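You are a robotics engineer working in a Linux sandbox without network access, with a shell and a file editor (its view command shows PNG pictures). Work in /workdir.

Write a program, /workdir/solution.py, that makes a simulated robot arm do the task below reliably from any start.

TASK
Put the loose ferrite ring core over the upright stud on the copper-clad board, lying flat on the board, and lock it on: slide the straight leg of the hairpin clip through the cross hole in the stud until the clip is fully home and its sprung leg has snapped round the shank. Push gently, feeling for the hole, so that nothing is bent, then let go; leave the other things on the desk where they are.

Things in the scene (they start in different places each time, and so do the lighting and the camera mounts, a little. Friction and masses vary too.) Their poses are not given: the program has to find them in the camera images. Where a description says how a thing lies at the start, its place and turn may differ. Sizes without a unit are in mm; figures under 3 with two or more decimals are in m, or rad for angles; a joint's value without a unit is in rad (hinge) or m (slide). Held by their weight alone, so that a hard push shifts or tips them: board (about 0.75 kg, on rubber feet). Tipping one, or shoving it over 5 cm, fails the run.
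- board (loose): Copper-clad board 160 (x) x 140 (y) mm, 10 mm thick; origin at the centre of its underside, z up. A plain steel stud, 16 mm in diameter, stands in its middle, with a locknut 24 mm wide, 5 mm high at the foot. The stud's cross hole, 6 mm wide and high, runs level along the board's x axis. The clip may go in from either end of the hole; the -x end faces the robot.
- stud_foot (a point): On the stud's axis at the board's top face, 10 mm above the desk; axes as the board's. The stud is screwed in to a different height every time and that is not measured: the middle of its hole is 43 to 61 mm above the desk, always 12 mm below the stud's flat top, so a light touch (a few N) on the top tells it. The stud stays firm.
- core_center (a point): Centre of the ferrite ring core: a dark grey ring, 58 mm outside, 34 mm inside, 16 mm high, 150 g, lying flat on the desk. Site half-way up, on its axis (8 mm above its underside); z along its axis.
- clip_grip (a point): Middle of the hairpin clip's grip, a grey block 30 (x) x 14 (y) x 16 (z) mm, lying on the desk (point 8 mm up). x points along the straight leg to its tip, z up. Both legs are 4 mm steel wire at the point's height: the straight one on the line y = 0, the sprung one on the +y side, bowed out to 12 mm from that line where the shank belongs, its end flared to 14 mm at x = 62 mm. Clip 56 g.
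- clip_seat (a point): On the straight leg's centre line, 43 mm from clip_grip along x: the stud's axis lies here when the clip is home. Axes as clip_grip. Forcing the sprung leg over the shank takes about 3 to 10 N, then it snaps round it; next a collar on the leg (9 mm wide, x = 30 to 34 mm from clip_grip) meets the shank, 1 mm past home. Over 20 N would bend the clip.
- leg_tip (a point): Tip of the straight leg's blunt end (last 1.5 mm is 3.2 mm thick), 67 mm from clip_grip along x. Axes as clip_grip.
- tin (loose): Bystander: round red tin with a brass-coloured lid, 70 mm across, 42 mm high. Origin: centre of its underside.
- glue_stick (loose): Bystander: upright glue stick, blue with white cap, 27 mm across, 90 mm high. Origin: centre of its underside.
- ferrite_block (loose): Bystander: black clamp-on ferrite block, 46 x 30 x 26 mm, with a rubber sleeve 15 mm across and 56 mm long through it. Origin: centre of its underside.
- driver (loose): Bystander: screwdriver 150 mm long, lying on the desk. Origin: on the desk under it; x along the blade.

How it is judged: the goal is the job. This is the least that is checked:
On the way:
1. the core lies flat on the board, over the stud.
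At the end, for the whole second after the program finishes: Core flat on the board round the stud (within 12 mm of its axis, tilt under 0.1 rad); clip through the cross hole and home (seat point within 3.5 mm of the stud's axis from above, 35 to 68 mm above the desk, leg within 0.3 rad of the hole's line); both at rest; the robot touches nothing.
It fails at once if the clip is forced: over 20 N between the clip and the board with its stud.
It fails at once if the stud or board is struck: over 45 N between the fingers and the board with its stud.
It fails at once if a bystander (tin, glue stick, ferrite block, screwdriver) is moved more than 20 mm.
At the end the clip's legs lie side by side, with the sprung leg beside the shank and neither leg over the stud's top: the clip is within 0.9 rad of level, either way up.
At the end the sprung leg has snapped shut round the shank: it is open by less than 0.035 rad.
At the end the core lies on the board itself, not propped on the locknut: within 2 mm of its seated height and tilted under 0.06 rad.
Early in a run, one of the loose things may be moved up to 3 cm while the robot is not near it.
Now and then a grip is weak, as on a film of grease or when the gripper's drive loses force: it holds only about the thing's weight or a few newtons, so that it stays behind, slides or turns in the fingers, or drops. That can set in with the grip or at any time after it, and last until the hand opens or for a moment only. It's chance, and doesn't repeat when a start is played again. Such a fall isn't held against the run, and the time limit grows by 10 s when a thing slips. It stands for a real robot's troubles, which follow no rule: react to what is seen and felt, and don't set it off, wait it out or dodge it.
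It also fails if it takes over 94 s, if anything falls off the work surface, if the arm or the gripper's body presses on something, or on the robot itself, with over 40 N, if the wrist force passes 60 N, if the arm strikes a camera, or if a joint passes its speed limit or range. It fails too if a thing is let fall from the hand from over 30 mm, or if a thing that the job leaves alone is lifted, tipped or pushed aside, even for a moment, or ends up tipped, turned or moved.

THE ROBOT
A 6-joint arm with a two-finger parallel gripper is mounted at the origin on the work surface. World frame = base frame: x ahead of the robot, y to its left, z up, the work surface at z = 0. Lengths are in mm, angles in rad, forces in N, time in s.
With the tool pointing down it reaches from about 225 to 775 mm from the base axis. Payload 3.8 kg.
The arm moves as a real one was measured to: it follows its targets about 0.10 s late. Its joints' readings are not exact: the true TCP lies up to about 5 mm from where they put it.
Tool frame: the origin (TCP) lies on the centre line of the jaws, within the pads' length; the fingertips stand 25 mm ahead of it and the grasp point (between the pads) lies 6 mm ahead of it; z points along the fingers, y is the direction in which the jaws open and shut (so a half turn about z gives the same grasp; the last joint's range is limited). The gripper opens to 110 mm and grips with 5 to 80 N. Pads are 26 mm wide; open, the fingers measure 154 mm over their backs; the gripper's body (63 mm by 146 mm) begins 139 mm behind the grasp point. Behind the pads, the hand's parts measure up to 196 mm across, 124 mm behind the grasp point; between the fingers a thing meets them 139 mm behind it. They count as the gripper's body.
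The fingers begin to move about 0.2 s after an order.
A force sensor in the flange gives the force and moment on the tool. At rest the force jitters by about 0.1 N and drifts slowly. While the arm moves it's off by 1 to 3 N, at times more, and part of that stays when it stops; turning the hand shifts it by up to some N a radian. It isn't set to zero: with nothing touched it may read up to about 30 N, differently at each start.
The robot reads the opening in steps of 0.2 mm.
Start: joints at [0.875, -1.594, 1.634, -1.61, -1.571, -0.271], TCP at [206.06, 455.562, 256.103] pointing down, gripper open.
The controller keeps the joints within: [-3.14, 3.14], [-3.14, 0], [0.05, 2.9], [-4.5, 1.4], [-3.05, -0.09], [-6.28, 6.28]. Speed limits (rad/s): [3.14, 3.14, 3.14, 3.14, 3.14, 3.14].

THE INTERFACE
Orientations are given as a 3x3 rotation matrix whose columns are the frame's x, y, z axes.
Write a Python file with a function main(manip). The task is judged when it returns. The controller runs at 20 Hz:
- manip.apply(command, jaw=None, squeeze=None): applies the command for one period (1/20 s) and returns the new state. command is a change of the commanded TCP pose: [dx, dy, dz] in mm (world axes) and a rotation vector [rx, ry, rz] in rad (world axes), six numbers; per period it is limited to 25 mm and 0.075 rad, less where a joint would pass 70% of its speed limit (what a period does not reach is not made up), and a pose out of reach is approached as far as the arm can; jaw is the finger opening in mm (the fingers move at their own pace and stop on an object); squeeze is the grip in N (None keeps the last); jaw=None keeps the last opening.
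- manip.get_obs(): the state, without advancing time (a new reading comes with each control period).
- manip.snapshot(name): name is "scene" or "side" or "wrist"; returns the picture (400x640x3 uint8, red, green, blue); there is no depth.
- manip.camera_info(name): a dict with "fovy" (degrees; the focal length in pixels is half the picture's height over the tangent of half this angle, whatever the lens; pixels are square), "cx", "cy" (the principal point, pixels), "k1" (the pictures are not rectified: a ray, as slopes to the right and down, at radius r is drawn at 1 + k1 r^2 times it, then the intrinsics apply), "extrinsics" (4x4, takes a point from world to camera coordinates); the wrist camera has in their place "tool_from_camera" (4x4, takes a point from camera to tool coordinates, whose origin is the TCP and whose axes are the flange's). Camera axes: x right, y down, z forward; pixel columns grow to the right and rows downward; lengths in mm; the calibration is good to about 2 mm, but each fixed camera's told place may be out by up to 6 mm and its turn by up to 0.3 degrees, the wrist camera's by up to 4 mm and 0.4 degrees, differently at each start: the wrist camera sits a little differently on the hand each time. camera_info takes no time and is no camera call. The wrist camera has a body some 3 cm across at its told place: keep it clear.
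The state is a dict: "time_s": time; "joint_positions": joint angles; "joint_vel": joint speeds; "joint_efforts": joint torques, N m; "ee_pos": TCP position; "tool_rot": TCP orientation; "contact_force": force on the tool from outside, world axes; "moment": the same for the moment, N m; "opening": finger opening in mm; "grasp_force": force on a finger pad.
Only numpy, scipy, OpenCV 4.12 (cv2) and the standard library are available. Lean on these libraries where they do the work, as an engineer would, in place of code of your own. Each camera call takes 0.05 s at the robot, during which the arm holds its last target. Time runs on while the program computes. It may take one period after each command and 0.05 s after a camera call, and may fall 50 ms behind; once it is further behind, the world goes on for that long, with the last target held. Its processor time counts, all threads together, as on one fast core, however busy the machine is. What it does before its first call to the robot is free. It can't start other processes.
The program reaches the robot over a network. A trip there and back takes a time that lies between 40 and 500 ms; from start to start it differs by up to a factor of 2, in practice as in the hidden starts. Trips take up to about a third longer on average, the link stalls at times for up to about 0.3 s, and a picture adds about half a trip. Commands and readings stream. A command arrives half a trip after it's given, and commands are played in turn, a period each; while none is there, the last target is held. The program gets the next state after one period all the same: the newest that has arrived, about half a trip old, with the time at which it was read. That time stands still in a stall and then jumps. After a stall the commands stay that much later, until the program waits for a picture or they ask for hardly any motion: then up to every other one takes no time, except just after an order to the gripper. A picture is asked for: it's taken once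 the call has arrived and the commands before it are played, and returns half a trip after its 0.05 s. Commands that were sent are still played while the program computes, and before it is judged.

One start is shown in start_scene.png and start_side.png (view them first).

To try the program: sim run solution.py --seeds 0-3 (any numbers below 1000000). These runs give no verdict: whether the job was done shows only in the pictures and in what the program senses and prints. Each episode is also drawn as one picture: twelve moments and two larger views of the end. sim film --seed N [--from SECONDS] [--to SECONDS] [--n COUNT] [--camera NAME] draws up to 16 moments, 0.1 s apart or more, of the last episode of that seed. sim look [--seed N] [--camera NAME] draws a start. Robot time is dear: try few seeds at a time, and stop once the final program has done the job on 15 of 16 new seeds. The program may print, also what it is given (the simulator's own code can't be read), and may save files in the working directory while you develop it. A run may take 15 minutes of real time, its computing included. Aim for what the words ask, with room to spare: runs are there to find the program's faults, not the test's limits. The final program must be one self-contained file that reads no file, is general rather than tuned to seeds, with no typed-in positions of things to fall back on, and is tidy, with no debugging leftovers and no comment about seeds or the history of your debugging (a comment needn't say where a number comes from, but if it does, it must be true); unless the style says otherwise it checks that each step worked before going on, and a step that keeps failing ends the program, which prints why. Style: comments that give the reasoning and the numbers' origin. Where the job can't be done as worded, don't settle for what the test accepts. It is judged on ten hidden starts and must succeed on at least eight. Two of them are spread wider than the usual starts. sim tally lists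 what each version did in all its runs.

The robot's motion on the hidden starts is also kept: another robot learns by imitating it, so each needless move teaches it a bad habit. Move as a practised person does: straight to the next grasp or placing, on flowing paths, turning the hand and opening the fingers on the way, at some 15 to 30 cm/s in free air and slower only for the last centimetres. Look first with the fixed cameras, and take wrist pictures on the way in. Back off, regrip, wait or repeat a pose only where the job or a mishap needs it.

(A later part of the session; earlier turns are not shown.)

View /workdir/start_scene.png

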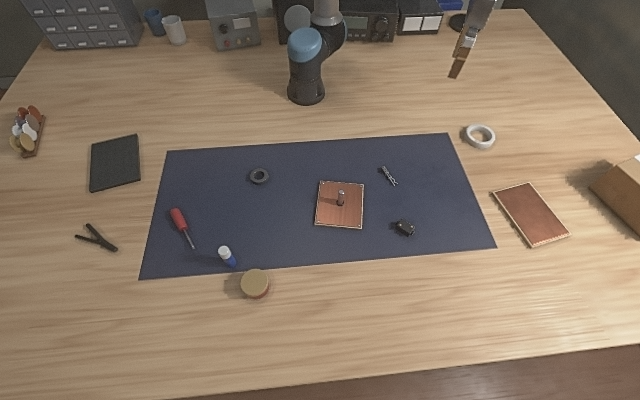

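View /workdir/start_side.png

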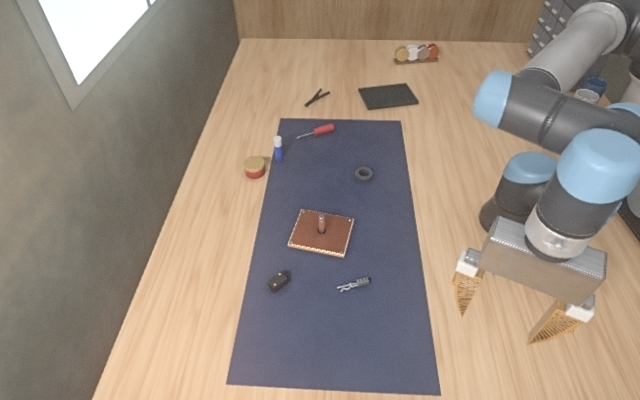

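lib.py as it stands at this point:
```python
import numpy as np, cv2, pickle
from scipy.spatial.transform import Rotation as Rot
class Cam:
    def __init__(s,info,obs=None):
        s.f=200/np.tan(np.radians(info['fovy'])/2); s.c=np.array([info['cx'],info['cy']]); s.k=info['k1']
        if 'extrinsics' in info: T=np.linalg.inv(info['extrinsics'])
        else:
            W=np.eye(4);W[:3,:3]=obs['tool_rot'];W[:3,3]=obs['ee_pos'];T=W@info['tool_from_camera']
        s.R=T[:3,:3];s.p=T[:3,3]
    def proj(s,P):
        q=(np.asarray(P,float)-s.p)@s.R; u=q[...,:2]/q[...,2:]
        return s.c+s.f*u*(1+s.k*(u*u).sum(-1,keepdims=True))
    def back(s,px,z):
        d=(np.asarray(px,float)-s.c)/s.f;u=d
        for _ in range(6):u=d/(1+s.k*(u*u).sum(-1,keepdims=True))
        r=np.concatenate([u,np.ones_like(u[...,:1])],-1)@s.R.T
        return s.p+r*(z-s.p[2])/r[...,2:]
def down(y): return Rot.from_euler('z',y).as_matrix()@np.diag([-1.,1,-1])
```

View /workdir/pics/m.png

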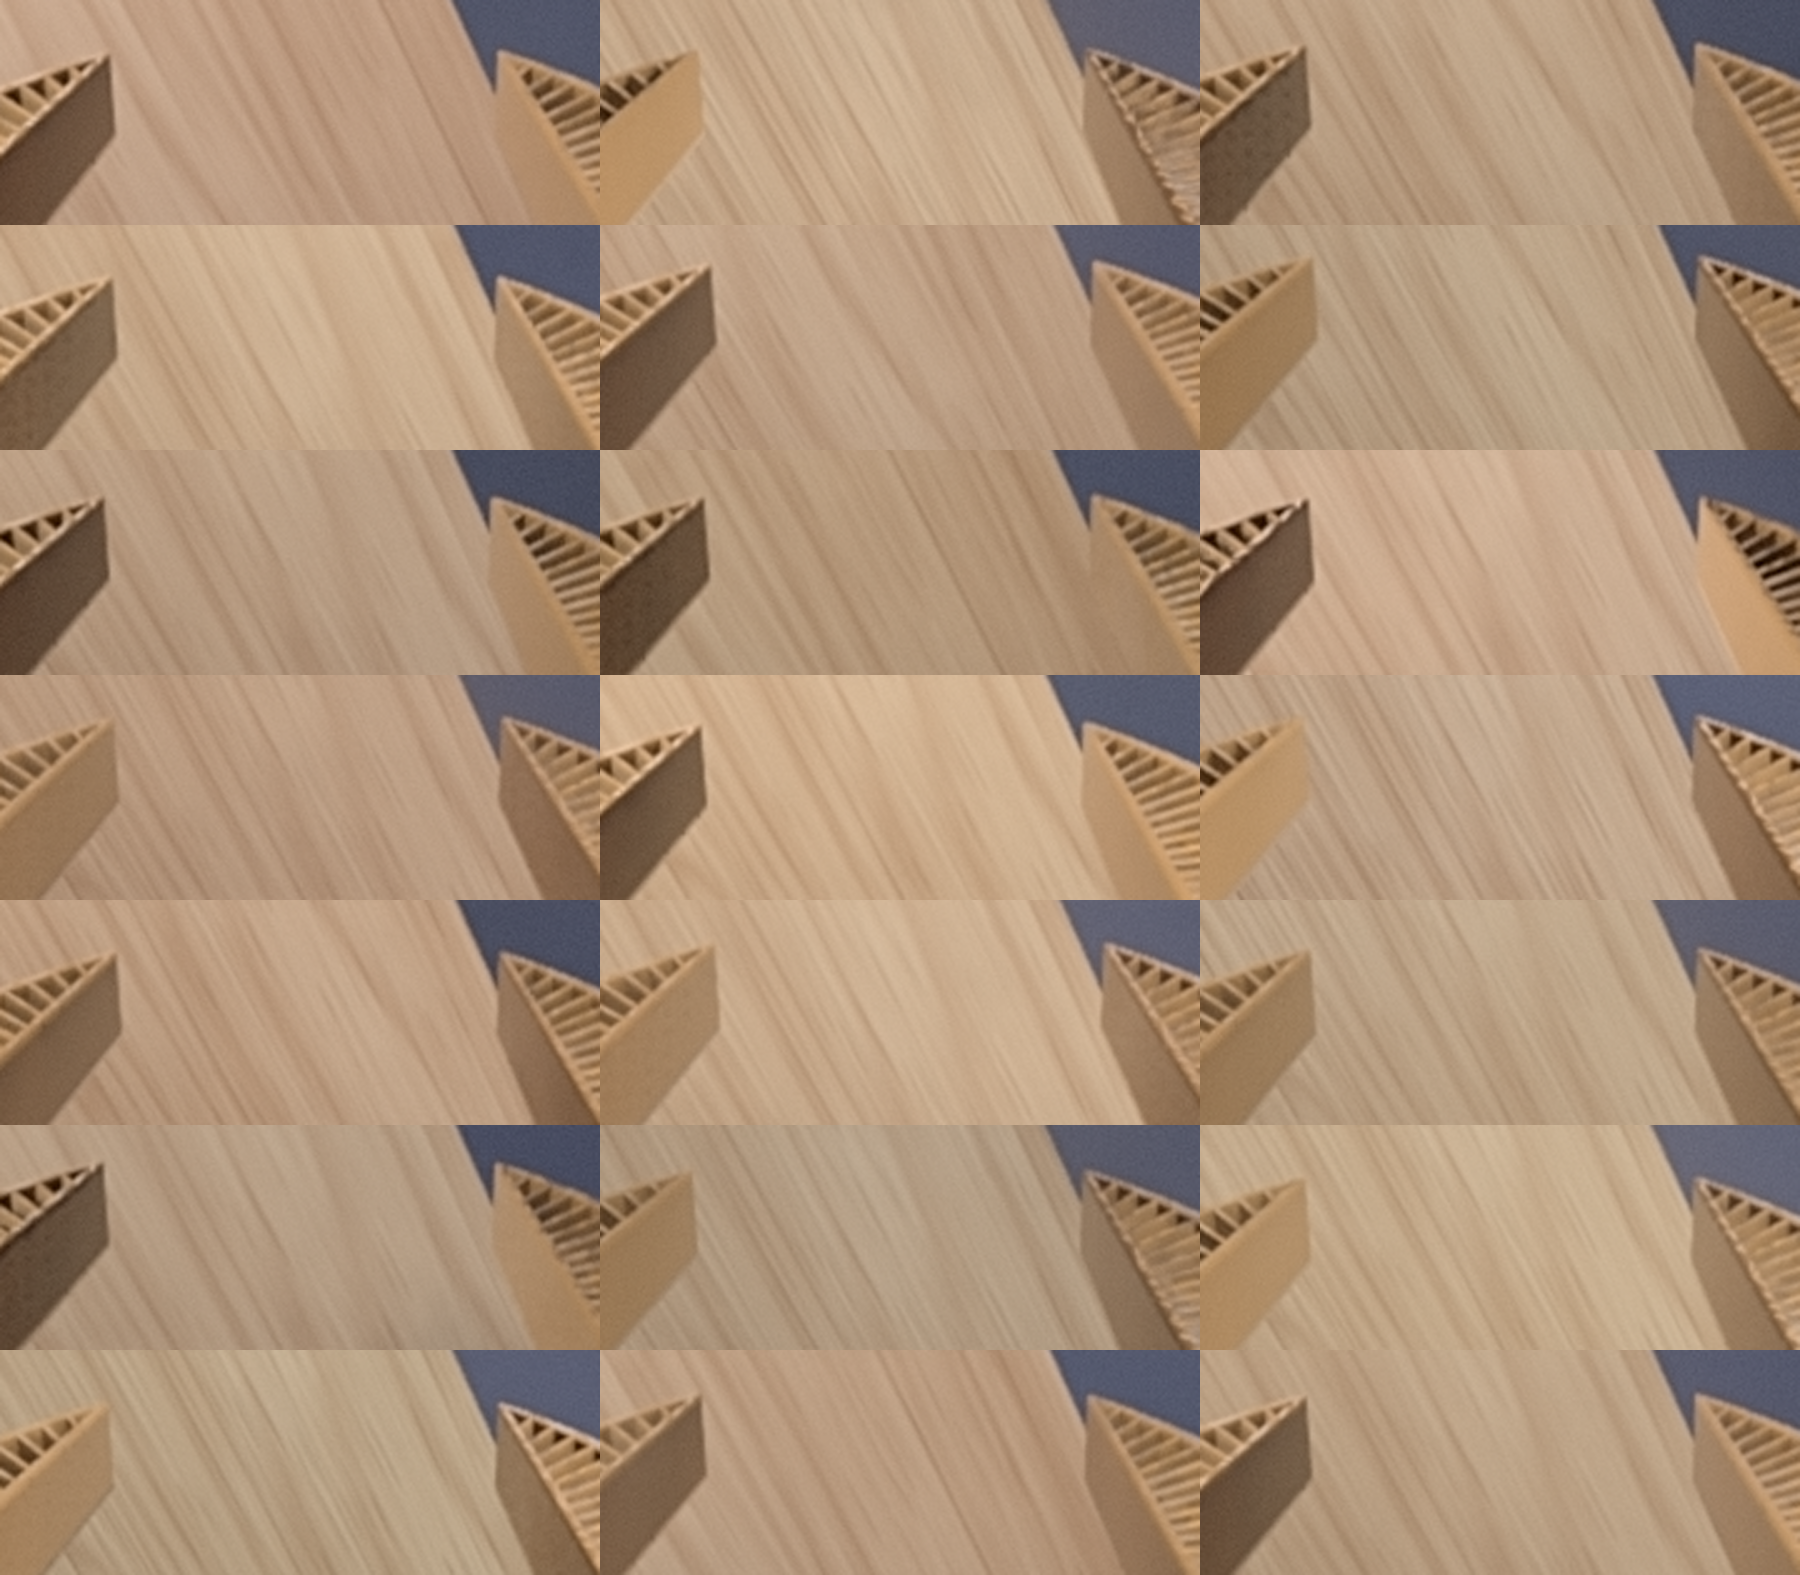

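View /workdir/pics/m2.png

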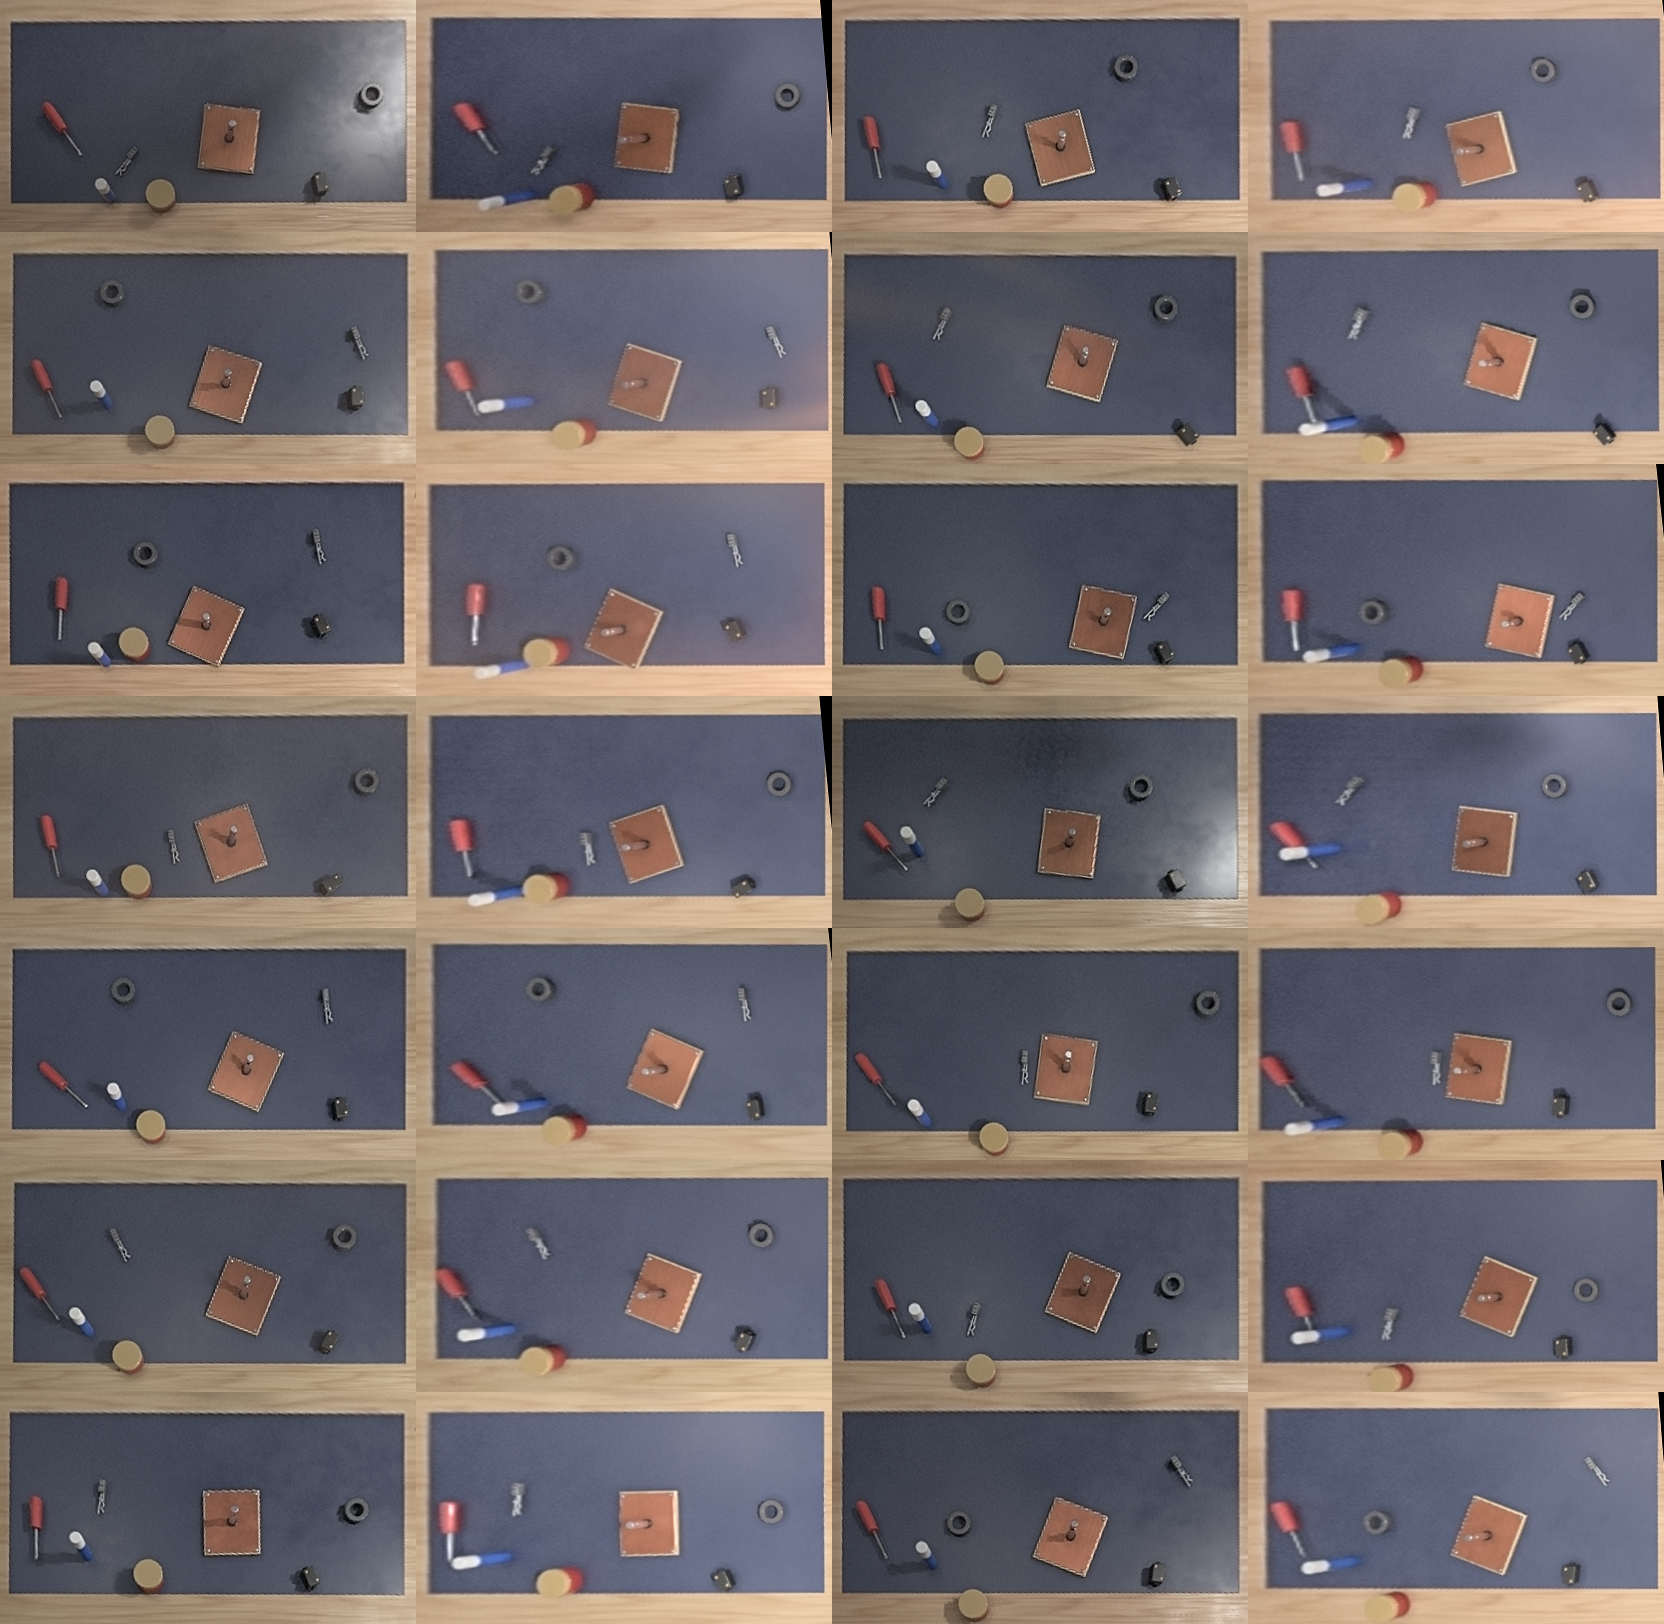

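```bash
cd /workdir; cat > vis.py <<'E'
import cv2
import numpy as np
from scipy.optimize import minimize
from scipy.spatial.transform import Rotation
cv2.setNumThreads(1)

def turn(yaw):
    c, s = np.cos(yaw), np.sin(yaw)
    return np.array([[c, -s, 0], [s, c, 0], [0, 0, 1]])

class Shot:
    def __init__(self, image, info, pose):
        self.image = cv2.GaussianBlur(image.astype(np.float32), (0, 0), 0.6)
        self.focal = image.shape[0] / 2 / np.tan(np.radians(info["fovy"]) / 2)
        self.centre = np.array([info["cx"], info["cy"]])
        self.k1 = info["k1"]
        self.rot, self.pos = pose[:3, :3], pose[:3, 3]
    def project(self, points):
        local = (points - self.pos) @ self.rot
        slope = local[..., :2] / local[..., 2:]
        r2 = np.minimum(slope[..., :1] ** 2 + slope[..., 1:] ** 2, 3.0)
        return self.centre + self.focal * slope * (1 + self.k1 * r2)
    def colours(self, points):
        return cv2.remap(self.image, self.project(points).astype(np.float32), None, cv2.INTER_LINEAR, borderMode=cv2.BORDER_REPLICATE)

class Grid:
    def __init__(self, centre, half, cell):
        self.cell = cell
        n = np.ceil(np.broadcast_to(half, 2) / cell).astype(int)
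        self.xy = np.moveaxis(np.mgrid[-n[0]:n[0] + 1, -n[1]:n[1] + 1], 0, -1) * cell + centre[:2]
    def view(self, shot, z):
        return shot.colours(np.dstack([self.xy, np.full(self.xy.shape[:2], z)]))

def edge_field(view, floor=6.):
    gx = cv2.Sobel(view, cv2.CV_32F, 0, 1, scale=1/8); gy = cv2.Sobel(view, cv2.CV_32F, 1, 0, scale=1/8)
    one=np.ones((1,3),np.float32)
    xx, yy, xy = (cv2.transform(a,one) for a in (gx*gx, gy*gy, gx*gy))
    return np.dstack([xx - yy, 2 * xy]) / (xx + yy + floor**2)[..., None]

def outline(corners, z, step, closed=True):
    c = np.array(corners, float)
    if closed: c = np.vstack([c, c[:1]])
    P, N = [], []
    for a, b in zip(c, c[1:]):
        L = np.linalg.norm(b - a); n = max(1, round(L / step))
        for t in (np.arange(n) + .5) / n:
            P.append([*(a + t * (b - a)), z]); N.append([(b - a)[1] / L, -(b - a)[0] / L, 0])
    return np.stack([P, N])
def circle(r, z, n):
    a = np.arange(n) * 2 * np.pi / n
    N = np.c_[np.cos(a), np.sin(a), 0 * a]
    return np.stack([N * r + [0, 0, z], N])
def box(x, y, z, step): return outline([(-x,-y),(x,-y),(x,y),(-x,y)], z, step)
SPRUNG=[(15,5.6),(30.5,6.8),(34.8,5.2),(37.8,8.6),(43,10.2),(48.2,8.6),(52,5.0),(60.6,12.3)]
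def wire(line,z,step=1.5):
    P,N=outline(line,z,step,False)
    return np.stack([np.vstack([P+2*N,P-2*N]),np.vstack([N,-N])])
RING=np.hstack([circle(29,16,72),circle(17,16,48)])
BOARD=box(80,70,10,3)
LEGS=np.hstack([wire([(16,0),(29,0)],8),wire([(35,0),(66,0)],8),wire(SPRUNG,8)])
CLIP=np.hstack([LEGS,box(15,7,16,1.5)])

def edge_template(model, yaw, cell):
    P, N = model @ turn(yaw).T
    n = int(np.abs(P[:, :2]).max() / cell) + 2
    T = np.zeros((2*n+1, 2*n+1, 2), np.float32)
    i, j = (np.rint(P[:, :2] / cell).astype(int) + n).T
    np.add.at(T, (i, j), np.c_[N[:,0]**2 - N[:,1]**2, 2*N[:,0]*N[:,1]] / len(P))
    return T
def correlate(field, T):
    return sum(cv2.filter2D(f, -1, t, borderType=cv2.BORDER_CONSTANT) for f,t in zip(cv2.split(field),cv2.split(T)))
def clip_image(yaw,cell):
    k=4; n=int(56/cell); im=np.zeros(((2*n+1)*k,)*2,np.float32)
    def px(p): return np.rint(((((np.c_[p,np.zeros(len(p))]-[26,0,0])@turn(yaw).T)[:,1::-1]/cell+n+.5)*k-.5)*16).astype(np.int32)
    cv2.fillPoly(im,[px(np.array([(-15,-7),(15,-7),(15,7),(-15,7)]))],.5,shift=4)
    cv2.polylines(im,[px(np.array(SPRUNG)),px(np.array([(15,0),(65,0)]))],False,1.,round(4*k/cell),shift=4)
    return cv2.resize(im,(2*n+1,)*2,interpolation=cv2.INTER_AREA)
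E
cat > t1.py <<'E'
from vis import *
import pickle,glob,time
np.set_printoptions(precision=2,suppress=True,linewidth=200)
def peaks(S,G,r=50):
    M=S.max(0);i=np.unravel_index(M.argmax(),M.shape);xy=G.xy[i]
    return xy,S[(slice(None),*i)].argmax(),M[i],M[np.linalg.norm(G.xy-xy,axis=-1)>r].max()
def joint(maps,cell):
    k=np.ones((2*int(8/cell)+1,)*2,np.uint8)
    return (maps[0]+cv2.dilate(maps[1],k))/2
out=[]
for f in sorted(glob.glob('d/p*')):
    D=pickle.load(open(f,'rb'));t=time.process_time()
    sh=[Shot(D[n],D[n+'_i'],np.linalg.inv(D[n+'_i']['extrinsics'])) for n in('scene','side')]
    G=Grid(np.array([500,0]),(310,510),2.5)
    F=[edge_field(G.view(s,16)) for s in sh];T=edge_template(RING,0,2.5)
    r=peaks(joint([correlate(x,T) for x in F],2.5)[None],G);t1=time.process_time()
    G5=Grid(np.array([500,0]),(310,510),5.);V=[G.view(s,10) for s in sh]
    F=[edge_field(cv2.GaussianBlur(v,(0,0),1)[::2,::2].copy(),10) for v in V];Y=np.arange(-1.5,1.6,.1)
    b=peaks(np.array([joint([correlate(x,edge_template(BOARD,y,5)) for x in F],5) for y in Y]),G5);t2=time.process_time()
    W=[v.min(2) for v in V];W=[w-cv2.medianBlur(w.astype('u1'),25) for w in W]
    Y2=np.arange(-1.4,1.7,.2);S=[]
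    for y in Y2:
        T=clip_image(y,2.5);m=cv2.dilate((T>0).astype('u1'),np.ones((7,7)))>0
        T=(T-T[m].mean())*m;T/=np.linalg.norm(T);m=m.astype('f4')
        S.append(joint([cv2.filter2D(w,-1,T)/np.sqrt(np.maximum(cv2.filter2D(w*w,-1,m),0)+m.sum()*36) for w in W],2.5))
    c=peaks(np.array(S),G);t3=time.process_time()
    print(f[2:6],r[0],np.array(r[2:]),b[0],np.array([Y[b[1]],*b[2:]]),c[0],np.array([Y2[c[1]],*c[2:]]),np.diff([t,t1,t2,t3]))
    im=V[0].astype('u1').copy()
    for p in (r,b,c): cv2.circle(im,tuple(((p[0]-G.xy[0,0])/2.5).astype(int)[::-1].tolist()),3,(0,255,0),-1)
    out.append(im)
cv2.imwrite('pics/m.png',np.vstack([np.hstack((out+out)[i:i+4]) for i in range(0,24,4)])[...,::-1])
E
OMP_NUM_THREADS=1 OPENBLAS_NUM_THREADS=1 python3 t1.py
```

View /workdir/pics/m.png

```text
p00. [ 530.  -207.5] [0.75 0.35] [565.  45.] [-0.4   0.77  0.45] [530.  302.5] [0.4  0.69 0.5 ] [0.04 0.16 0.28]
p01. [472.5 427.5] [0.83 0.36] [565. 105.] [0.4  0.83 0.46] [ 520. -165.] [-0.4   0.67  0.49] [0.03 0.16 0.27]
p03_ [ 517.5 -217.5] [0.75 0.43] [565.  85.] [0.1  0.8  0.47] [527.5 240. ] [-0.    0.7   0.52] [0.03 0.16 0.26]
p04_ [515. 300.] [0.88 0.38] [545.  50.] [-0.4   0.73  0.44] [562.5 -97.5] [-0.    0.68  0.54] [0.02 0.15 0.27]
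p05_ [ 577.5 -152.5] [0.74 0.41] [590.  70.] [-0.4   0.82  0.44] [487.5 267.5] [-0.    0.67  0.49] [0.03 0.16 0.28]
p06_ [ 437.5 -102.5] [0.81 0.39] [655.  30.] [-0.2   0.78  0.44] [440.  367.5] [-0.    0.71  0.5 ] [0.03 0.16 0.27]
p07_ [ 475. -120.] [0.67 0.31] [555. 105.] [0.3  0.66 0.38] [392.5 400. ] [-0.    0.68  0.48] [0.03 0.16 0.27]
p08_ [392.5 277.5] [0.83 0.37] [570. 100.] [-0.2   0.7   0.45] [ 640.  -202.5] [-0.    0.63  0.52] [0.03 0.15 0.27]
p09_ [460.  407.5] [0.78 0.42] [565.  55.] [-0.1   0.76  0.44] [ 622.5 -207.5] [-0.6   0.61  0.53] [0.03 0.15 0.27]
p10_ [392.5 212.5] [0.83 0.36] [590.  50.] [0.3  0.75 0.44] [ 520.  -127.5] [-0.4   0.64  0.5 ] [0.03 0.16 0.27]
p11_ [ 372.5 -240. ] [0.64 0.33] [600.  45.] [-0.3   0.77  0.43] [497.5 375. ] [0.4  0.67 0.5 ] [0.03 0.16 0.27]
p12_ [412.5 312.5] [0.85 0.38] [550. 105.] [-0.3   0.84  0.43] [ 450. -250.] [-0.4   0.62  0.5 ] [0.03 0.17 0.29]
p13_ [ 447.5 -155. ] [0.74 0.36] [625.  -5.] [-0.4   0.72  0.44] [427.5 272.5] [0.2  0.73 0.51] [0.03 0.16 0.28]
p14_ [ 590. -205.] [0.77 0.39] [615. 155.] [-0.2   0.83  0.44] [575.  287.5] [-0.8   0.77  0.54] [0.03 0.16 0.28]
p15_ [435.  392.5] [0.84 0.35] [590.  60.] [0.3  0.77 0.45] [597.5 -90. ] [0.2  0.62 0.51] [0.03 0.16 0.27]
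p16_ [450. 250.] [0.8  0.43] [585.  70.] [-0.1   0.75  0.44] [ 460. -265.] [-0.8   0.59  0.51] [0.03 0.16 0.27]
p17_ [ 377.5 -212.5] [0.78 0.37] [580.  95.] [-0.4   0.85  0.46] [415. 295.] [-0.    0.64  0.51] [0.03 0.15 0.27]
p18_ [410. 415.] [0.85 0.39] [575.  65.] [-0.1   0.76  0.46] [570.  -42.5] [-0.    0.53  0.49] [0.03 0.16 0.27]
p19_ [415.  337.5] [0.85 0.34] [560.  90.] [-0.4   0.77  0.4 ] [ 432.5 -222.5] [0.4  0.68 0.49] [0.03 0.16 0.27]
p20_ [535.  327.5] [0.83 0.42] [555. 105.] [-0.4   0.75  0.45] [ 617.5 -167.5] [-0.4   0.59  0.51] [0.03 0.16 0.27]
p21_ [517.5 367.5] [0.88 0.38] [545.  60.] [0.   0.83 0.45] [ 480.  -267.5] [-0.2   0.6   0.51] [0.03 0.16 0.27]
p22_ [ 550.  -202.5] [0.81 0.39] [580.  75.] [-0.4   0.83  0.45] [417.5 350. ] [0.6  0.67 0.49] [0.03 0.16 0.27]
```

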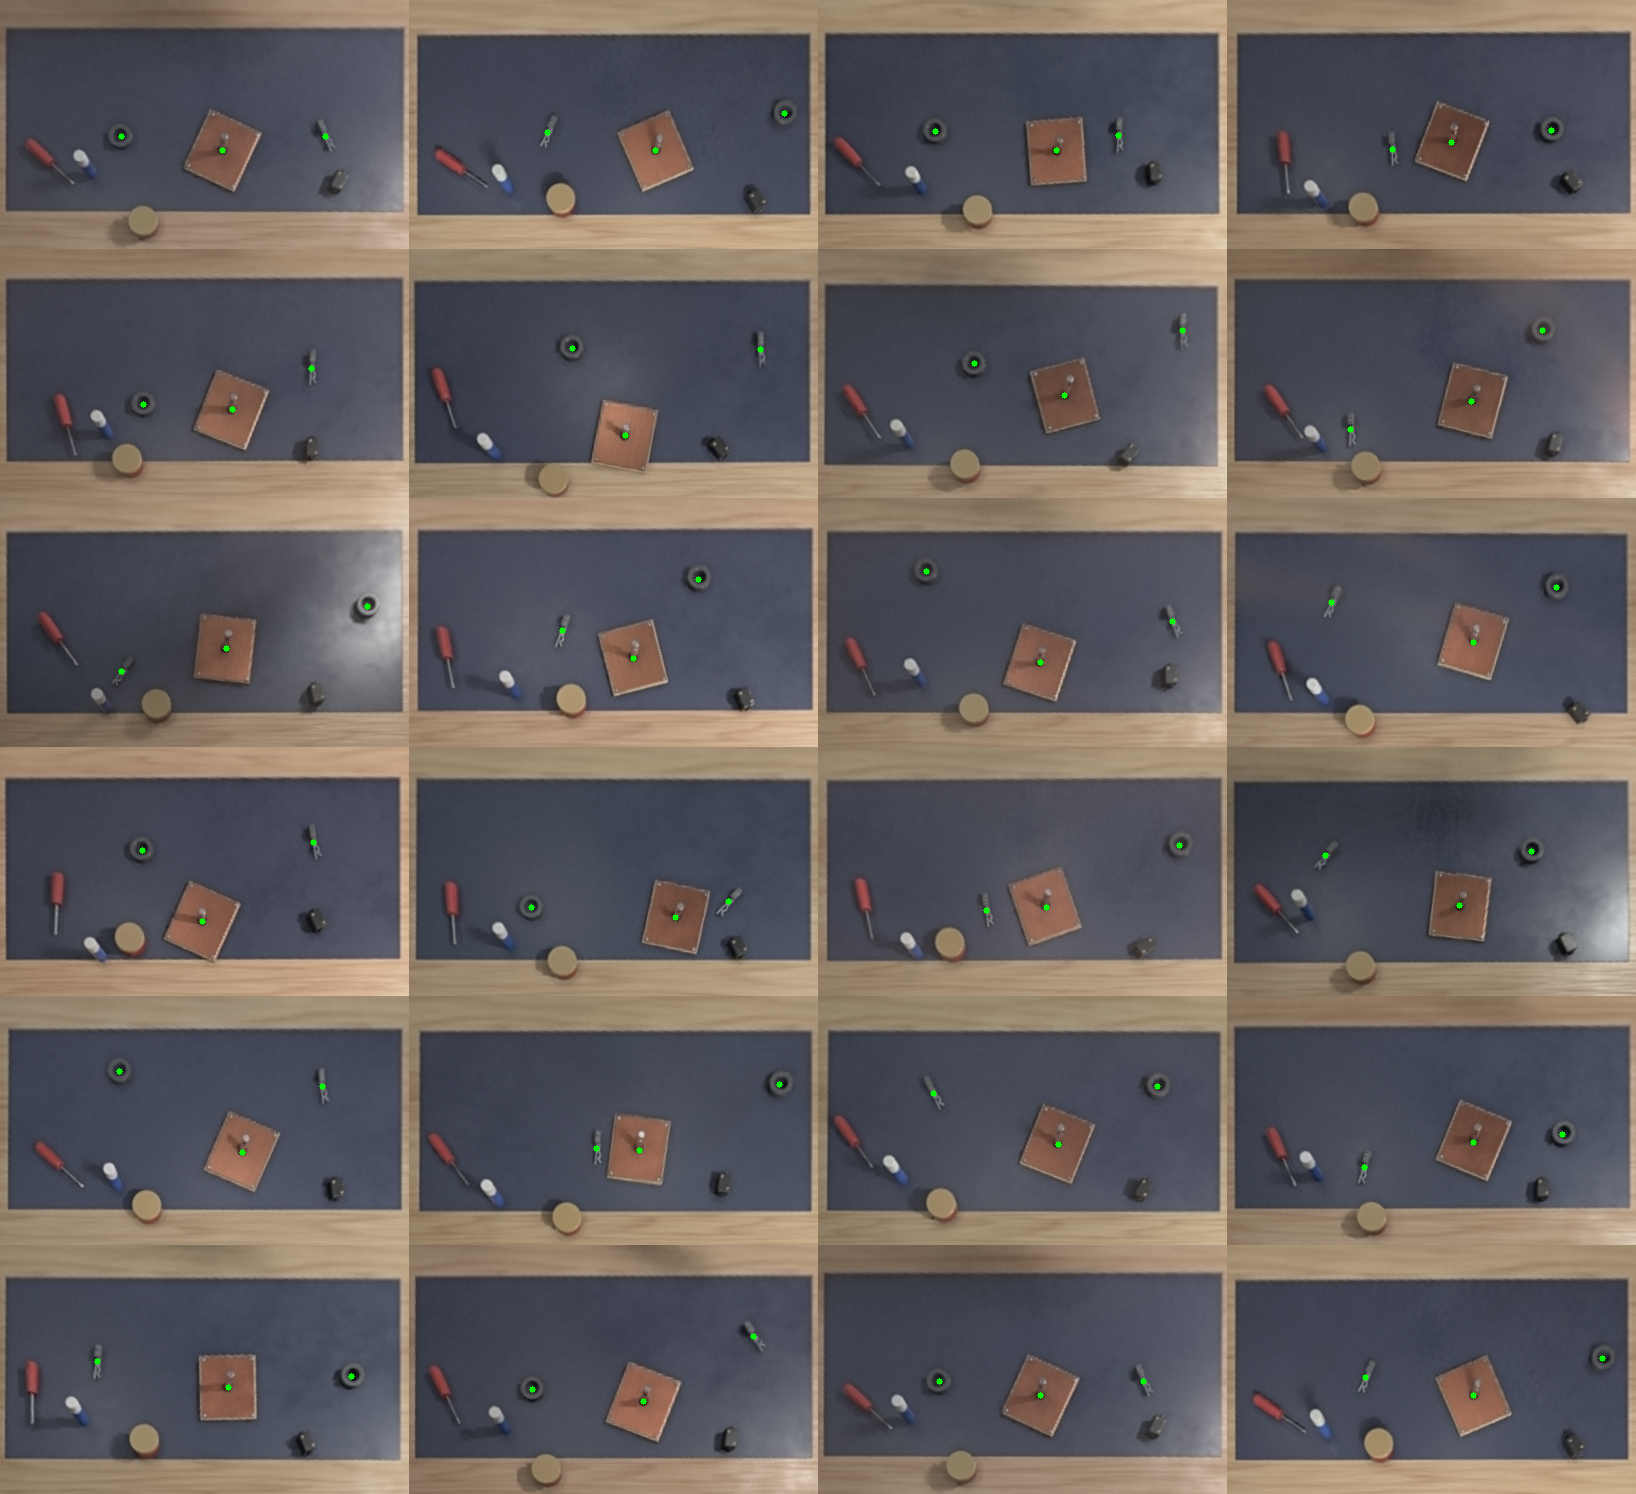

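```bash
cd /workdir; cat >> vis.py <<'E'
def wrist_shot(im,info,o,off=(0,0,0)):
    W=np.eye(4);W[:3,:3]=o['tool_rot'];W[:3,3]=o['ee_pos']+o['tool_rot']@off
    return Shot(im,info,W@info['tool_from_camera'])
def contrast(shot,P,N,d=.6):
    a,b=shot.colours(np.stack([P+d*N,P-d*N]))
    return np.sqrt(np.linalg.norm(a-b,axis=-1)).mean()
def polish(f,x0,steps):
    x0=np.array(x0,float);steps=np.array(steps,float);n=len(x0)
    r=minimize(lambda u:-f(x0+u*steps),np.zeros(n),method='Nelder-Mead',options=dict(initial_simplex=np.vstack([np.zeros(n),np.eye(n)]),xatol=.03,fatol=.01))
    return x0+r.x*steps,-r.fun
E
cat > t2.py <<'E'
from vis import *
import pickle,glob,time,itertools
np.set_printoptions(precision=2,suppress=True,linewidth=200)
L,P,info=pickle.load(open('d/ex.pkl','rb'))
def tool(im): return Shot(im,info,info['tool_from_camera'])
def fingers(op,w,dl,so,sx,si):
    Ps,Ns=[],[];t=np.linspace(.08,.92,14)[:,None]
    for s in (1,-1):
        y=s*(op/2+dl);A=np.array([-w,y,25]);B=np.array([w,y,25])
        Ps+=[A+t*(B-A),A+[0,s*1,0]+t*30*np.array([-sx,s*so,-1]),B+t*30*np.array([sx,s*si,-1])]
        Ns+=[np.tile(n,(14,1)) for n in([0,1,0],[1,0,0],[.4,-s*.9,0])]
    return np.vstack(Ps),np.vstack(Ns)
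S=[(tool(P[k][0]),P[k][1]['opening']) for k in('start','ring','clip','clip_low','ring_low')]
import lib
c=lib.Cam(info,{'tool_rot':np.eye(3),'ee_pos':np.zeros(3)})
print(c.back([[235.3,216.1],[238.5,249],[356.5,216],[355,249]],25))
def f(x):
    r=0
    for s,op in S:
        Pp,N=fingers(op,*x[3:]);r+=contrast(s,Pp-x[:3],N)
    return r/len(S)
best=[]
rng=np.random.default_rng(0)
for i in range(30):
    x,v=polish(f,np.array([0,0,0,12,0,.2,0,0])+rng.normal(size=8)*[1,.5,1,.5,.3,.05,.03,.03],[1,1,1,1,.5,.05,.05,.05]);x,v=polish(f,x,[1,1,1,1,.5,.05,.05,.05]);best.append((v,x))
best.sort(key=lambda a:-a[0])
for v,x in best[:6]:print(v,x)
x=best[0][1];I=[]
for s,op in S[:3]:
    im=cv2.resize(s.image[195:295,176:416].astype('u1'),None,fx=6,fy=6,interpolation=cv2.INTER_CUBIC)
    for p in s.project(fingers(op,*x[3:])[0]-x[:3]):cv2.circle(im,tuple(((p-[176,195]+.5)*6).astype(int).tolist()),2,(0,255,0),-1)
    I.append(im)
cv2.imwrite('pics/m.png',np.vstack(I)[...,::-1])
E
python3 t2.py
```

View /workdir/pics/m.png

```text
[[ -9.94  43.29  25.  ]
 [ 15.12  42.45  25.  ]
 [-10.05 -43.32  25.  ]
 [ 15.   -42.89  25.  ]]
7.024287223815918 [-1.97  0.11  2.58 12.49 -0.36  0.39  0.04  0.03]
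7.0236382484436035 [-1.8   0.13  2.87 12.39 -0.41  0.39  0.04  0.02]
7.020577907562256 [-2.16  0.04  1.88 12.49 -0.2   0.39  0.04  0.02]
7.017243385314941 [-1.95  0.06  2.14 12.33 -0.25  0.39  0.04  0.02]
7.017102241516113 [-2.18  0.04  1.91 12.57 -0.21  0.39  0.03  0.02]
7.016577243804932 [-1.51  0.23  3.46 12.31 -0.52  0.38  0.04  0.02]
```

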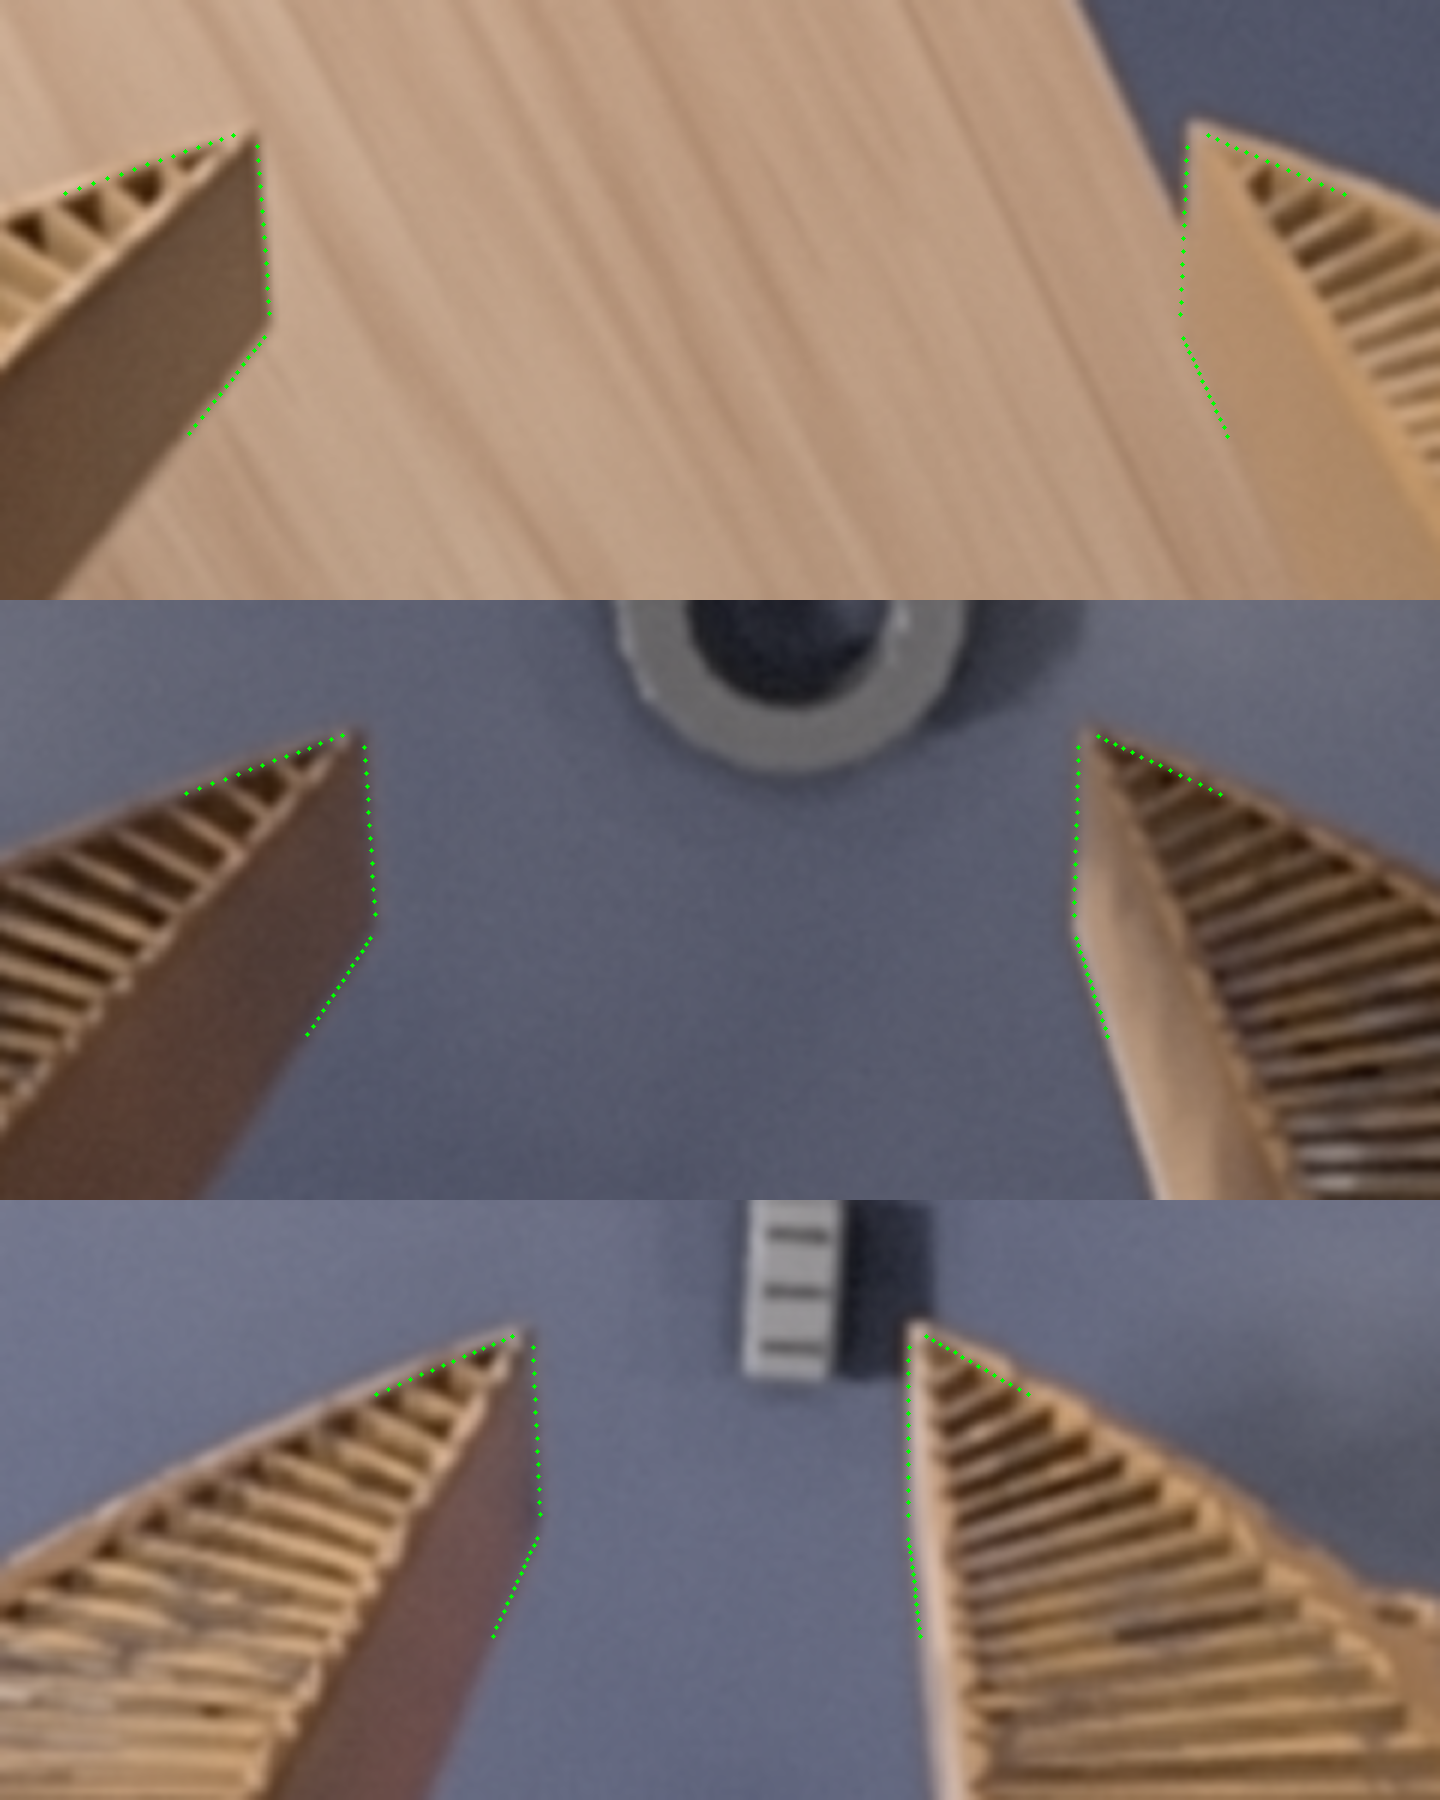

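```bash
cd /workdir; cat > t3.py <<'E'
exec(open('t2.py').read().split('def f(x)')[0])
def con(s,P,N,d=.7):
    a,b=s.colours(np.stack([P+d*N,P-d*N]).reshape(2,-1,P.shape[-2],3).reshape(-1,P.shape[-2],3)).reshape(2,*P.shape)
    red=lambda c:(c[...,0]-c[...,2])/(c[...,0]+c[...,2]+20)
    g=100*(red(a)-red(b));return (np.sign(g)*np.sqrt(abs(g))).mean(-1)
def fingers(op,w,dl,so,sx,si):
    Ps,Ns=[],[];t=np.linspace(.08,.92,14)[:,None]
    for s in (1,-1):
        y=s*(op/2+dl);A=np.array([-w,y,25]);B=np.array([w,y,25])
        Ps+=[A+t*(B-A),A+[0,s*1,0]+t*30*np.array([-sx,s*so,-1]),B+t*30*np.array([sx,s*si,-1])]
        Ns+=[np.tile(n,(14,1)) for n in([0,s,0],[.9,-s*.4,0],[-.4,s*.9,0])]
    return np.vstack(Ps),np.vstack(Ns)
def f(x):
    r=0
    for s,op in S:
        Pp,N=fingers(op,*x[3:]);r+=con(s,Pp-x[:3],N)
    return r/len(S)
best=[];rng=np.random.default_rng(0)
for i in range(20):
    x,v=polish(f,np.array([-2,0,2,13,0,.4,0,0])+rng.normal(size=8)*[1,.5,1,.5,.3,.05,.03,.03],[1,1,1,1,.5,.05,.05,.05]);x,v=polish(f,x,[1,1,1,1,.5,.05,.05,.05]);best.append((v,x))
best.sort(key=lambda a:-a[0])
for v,x in best[:6]:print(v,x)
x=best[0][1]
G=np.array(list(itertools.product(np.arange(-6,6.1,1),np.arange(-6,6.1,1),[-3,0,3])))
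def cal(s,op):
    Pp,N=fingers(op,*x[3:]);e=G[con(s,Pp-G[:,None],N).argmax()]
    return polish(lambda e:con(s,Pp-e,N),e,[.5,.5,1.5])
for s,op in S:print(op,cal(s,op))
E=[]
for fn in sorted(glob.glob('d/p*')):
    D=pickle.load(open(fn,'rb'));e,v=cal(tool(D['wrist']),D['obs']['opening']);E.append(e);print(e,v)
print(np.mean(E,0),np.std(E,0))
E
python3 t3.py
```

```text
[[ -9.94  43.29  25.  ]
 [ 15.12  42.45  25.  ]
 [-10.05 -43.32  25.  ]
 [ 15.   -42.89  25.  ]]
2.9251749515533447 [-1.29 -0.44  4.36 12.58 -1.2   0.51 -0.02  0.03]
2.9232730865478516 [ 0.13 -0.03  7.45 12.13 -1.71  0.4   0.03  0.04]
2.9062671661376953 [-1.   -0.46  3.86 12.22 -1.18  0.41  0.03  0.03]
2.9039745330810547 [-1.16 -0.49  3.72 12.24 -1.11  0.42  0.03  0.04]
2.9032883644104004 [-1.79 -0.63  2.95 12.59 -1.    0.53 -0.02  0.03]
2.8507447242736816 [-1.39  0.49  3.16 11.8   0.5   0.51 -0.03 -0.07]
110.58900000000001 (array([-1.17,  0.13,  5.52]), np.float64(2.328155994415283))
84.92 (array([-0.83,  0.27,  7.71]), np.float64(3.2849948406219482))
44.969 (array([ 0.39,  0.35, 11.6 ]), np.float64(3.0692901611328125))
44.969 (array([-1.37, -0.69,  3.96]), np.float64(3.190638542175293))
84.92 (array([-1.26, -0.59,  4.31]), np.float64(3.193567991256714))
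[-1.14  0.14  5.74] 2.3156189918518066
[ 0.05 -2.97  6.59] 2.2068512439727783
[ 1.55 -0.32  7.49] 2.2398605346679688
[-1.21  0.31  4.55] 2.2179150581359863
[ 2.27 -0.19  3.08] 2.206282377243042
[4.39 0.78 4.92] 2.4091315269470215
[ 0.44 -1.6   5.79] 2.389648199081421
[ 1.41 -0.76  7.61] 2.1506991386413574
[ 1.26  1.24 10.27] 2.5050134658813477
[1.66 1.48 5.98] 2.268031358718872
[-0.63 -2.77  4.43] 2.2993125915527344
[ 2.8  -0.74  9.16] 2.3218154907226562
[-1.53  1.15  3.73] 2.254615306854248
[1.51 1.96 6.91] 2.246887445449829
[-0.07  0.57  6.24] 2.319361448287964
[ 3.85 -0.99  6.62] 2.436638355255127
[ 1.7  -3.97  8.1 ] 2.201718330383301
[-0.66 -0.77  7.21] 2.186533212661743
[-1.09  0.37  8.69] 2.4159183502197266
[ 1.32 -2.37  5.11] 2.282848596572876
[ 1.33 -0.34  6.88] 2.238182544708252
[2.84 0.24 6.59] 2.512434482574463
[ 1.   -0.43  6.44] [1.62 1.5  1.72]
```

```bash
cd /workdir; cat > t4.py <<'E'
exec(open('t2.py').read().split('def f(x)')[0])
def con(s,P,N,d=.6):
    a,b=s.colours(np.stack([P+d*N,P-d*N]).reshape(-1,P.shape[-2],3)).reshape(2,*P.shape)
    g=a-b
    return np.sqrt(np.linalg.norm(g,axis=-1)+np.clip(g[...,0]-g[...,2],0,None)).mean(-1)
def fingers(op,w,dl,so,sx,si,tk):
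    Ps,Ns=[],[];t=np.linspace(.08,.92,14)[:,None]
    for s in (1,-1):
        y=s*(op/2+dl);A=np.array([-w,y,25]);B=np.array([w,y,25])
        Ps+=[A+t*(B-A),A+[0,s*tk,0]+t*30*np.array([-sx,s*so,-1]),B+t*30*np.array([sx,s*si,-1])]
        Ns+=[np.tile(n,(14,1)) for n in([0,s,0],[.9,-s*.4,0],[-.4,s*.9,0])]
    return np.vstack(Ps),np.vstack(Ns)
def f(x):
    r=0
    for s,op in S:
        Pp,N=fingers(op,13,x[3],x[4],0,x[5],1);r+=con(s,Pp-x[:3],N)
    return r/len(S)
best=[];rng=np.random.default_rng(0)
for i in range(20):
    x,v=polish(f,np.array([-1.5,0,2,-.3,.5,0.02])+rng.normal(size=6)*[.5,.5,1,.3,.05,.03],[1,1,1,.5,.05,.05]);x,v=polish(f,x,[1,1,1,.5,.05,.05]);best.append((v,x))
best.sort(key=lambda a:-a[0])
for v,x in best[:6]:print(v,x)
x=best[0][1]
G=np.array(list(itertools.product(np.arange(-6,6.1,1),np.arange(-6,6.1,.75),[-3,0,3])))
def cal(s,op):
    Pp,N=fingers(op,13,x[3],x[4],0,x[5],1);e=G[con(s,Pp-G[:,None],N).argmax()]
    return polish(lambda e:con(s,Pp-e,N),e,[.5,.5,1.5])
for s,op in S:print(op,cal(s,op))
E=[]
for fn in sorted(glob.glob('d/p*')):
    D=pickle.load(open(fn,'rb'));e,v=cal(tool(D['wrist']),D['obs']['opening']);E.append(e);print(e,v)
print(np.mean(E,0),np.std(E,0))
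E
python3 t4.py
```

```text
[[ -9.94  43.29  25.  ]
 [ 15.12  42.45  25.  ]
 [-10.05 -43.32  25.  ]
 [ 15.   -42.89  25.  ]]
7.983359336853027 [-2.07  0.1   2.66 -0.33  0.43  0.03]
7.981363773345947 [-1.88  0.18  3.56 -0.45  0.44  0.03]
7.980208396911621 [-2.14  0.12  2.83 -0.32  0.44  0.02]
7.975131988525391 [-2.16  0.15  3.28 -0.4   0.46  0.03]
7.968936920166016 [-2.59 -0.01  1.48 -0.13  0.45  0.03]
7.966530799865723 [-1.8   0.23  4.21 -0.56  0.46  0.03]
110.58900000000001 (array([-2.02,  0.16,  2.71]), np.float64(7.211231708526611))
84.92 (array([-2.03,  0.1 ,  2.58]), np.float64(7.835547924041748))
44.969 (array([-1.9 ,  0.23,  3.56]), np.float64(8.239337921142578))
44.969 (array([-1.93,  0.13,  3.61]), np.float64(8.778623580932617))
84.92 (array([-2.11,  0.04,  2.55]), np.float64(7.948975563049316))
[-2.08  0.15  2.63] 7.166104793548584
[-0.91 -3.32  2.39] 6.166630268096924
[ 1.23 -0.61  2.86] 7.098540306091309
[-1.61  0.34  0.54] 7.5263447761535645
[ 2.5  -0.44 -1.9 ] 6.944668769836426
[ 4.33  0.66 -0.64] 6.615095615386963
[ 0.1  -1.54  1.97] 7.457930088043213
[-0.2  -1.53  2.48] 6.575379848480225
[-0.24  0.27  4.03] 7.670897006988525
[0.47 1.26 2.13] 6.551877498626709
[-1.74 -3.24 -0.  ] 7.333227157592773
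[ 1.51 -1.01  3.9 ] 6.092073440551758
[-1.8   1.23 -0.47] 7.121039867401123
[0.59 1.85 3.32] 6.860636234283447
[-1.2   0.29  1.89] 6.772019863128662
[ 3.27 -0.96  3.63] 7.462132930755615
[ 0.49 -4.26  4.12] 6.02296257019043
[-1.75 -0.94  3.45] 6.374828338623047
[-2.06  0.05  4.2 ] 6.8832316398620605
[ 0.6  -2.61  1.01] 7.209881782531738
[ 0.11 -0.57  3.02] 7.063441753387451
[2.21 0.   1.96] 7.525701522827148
[ 0.17 -0.68  2.11] [1.75 1.54 1.67]
```

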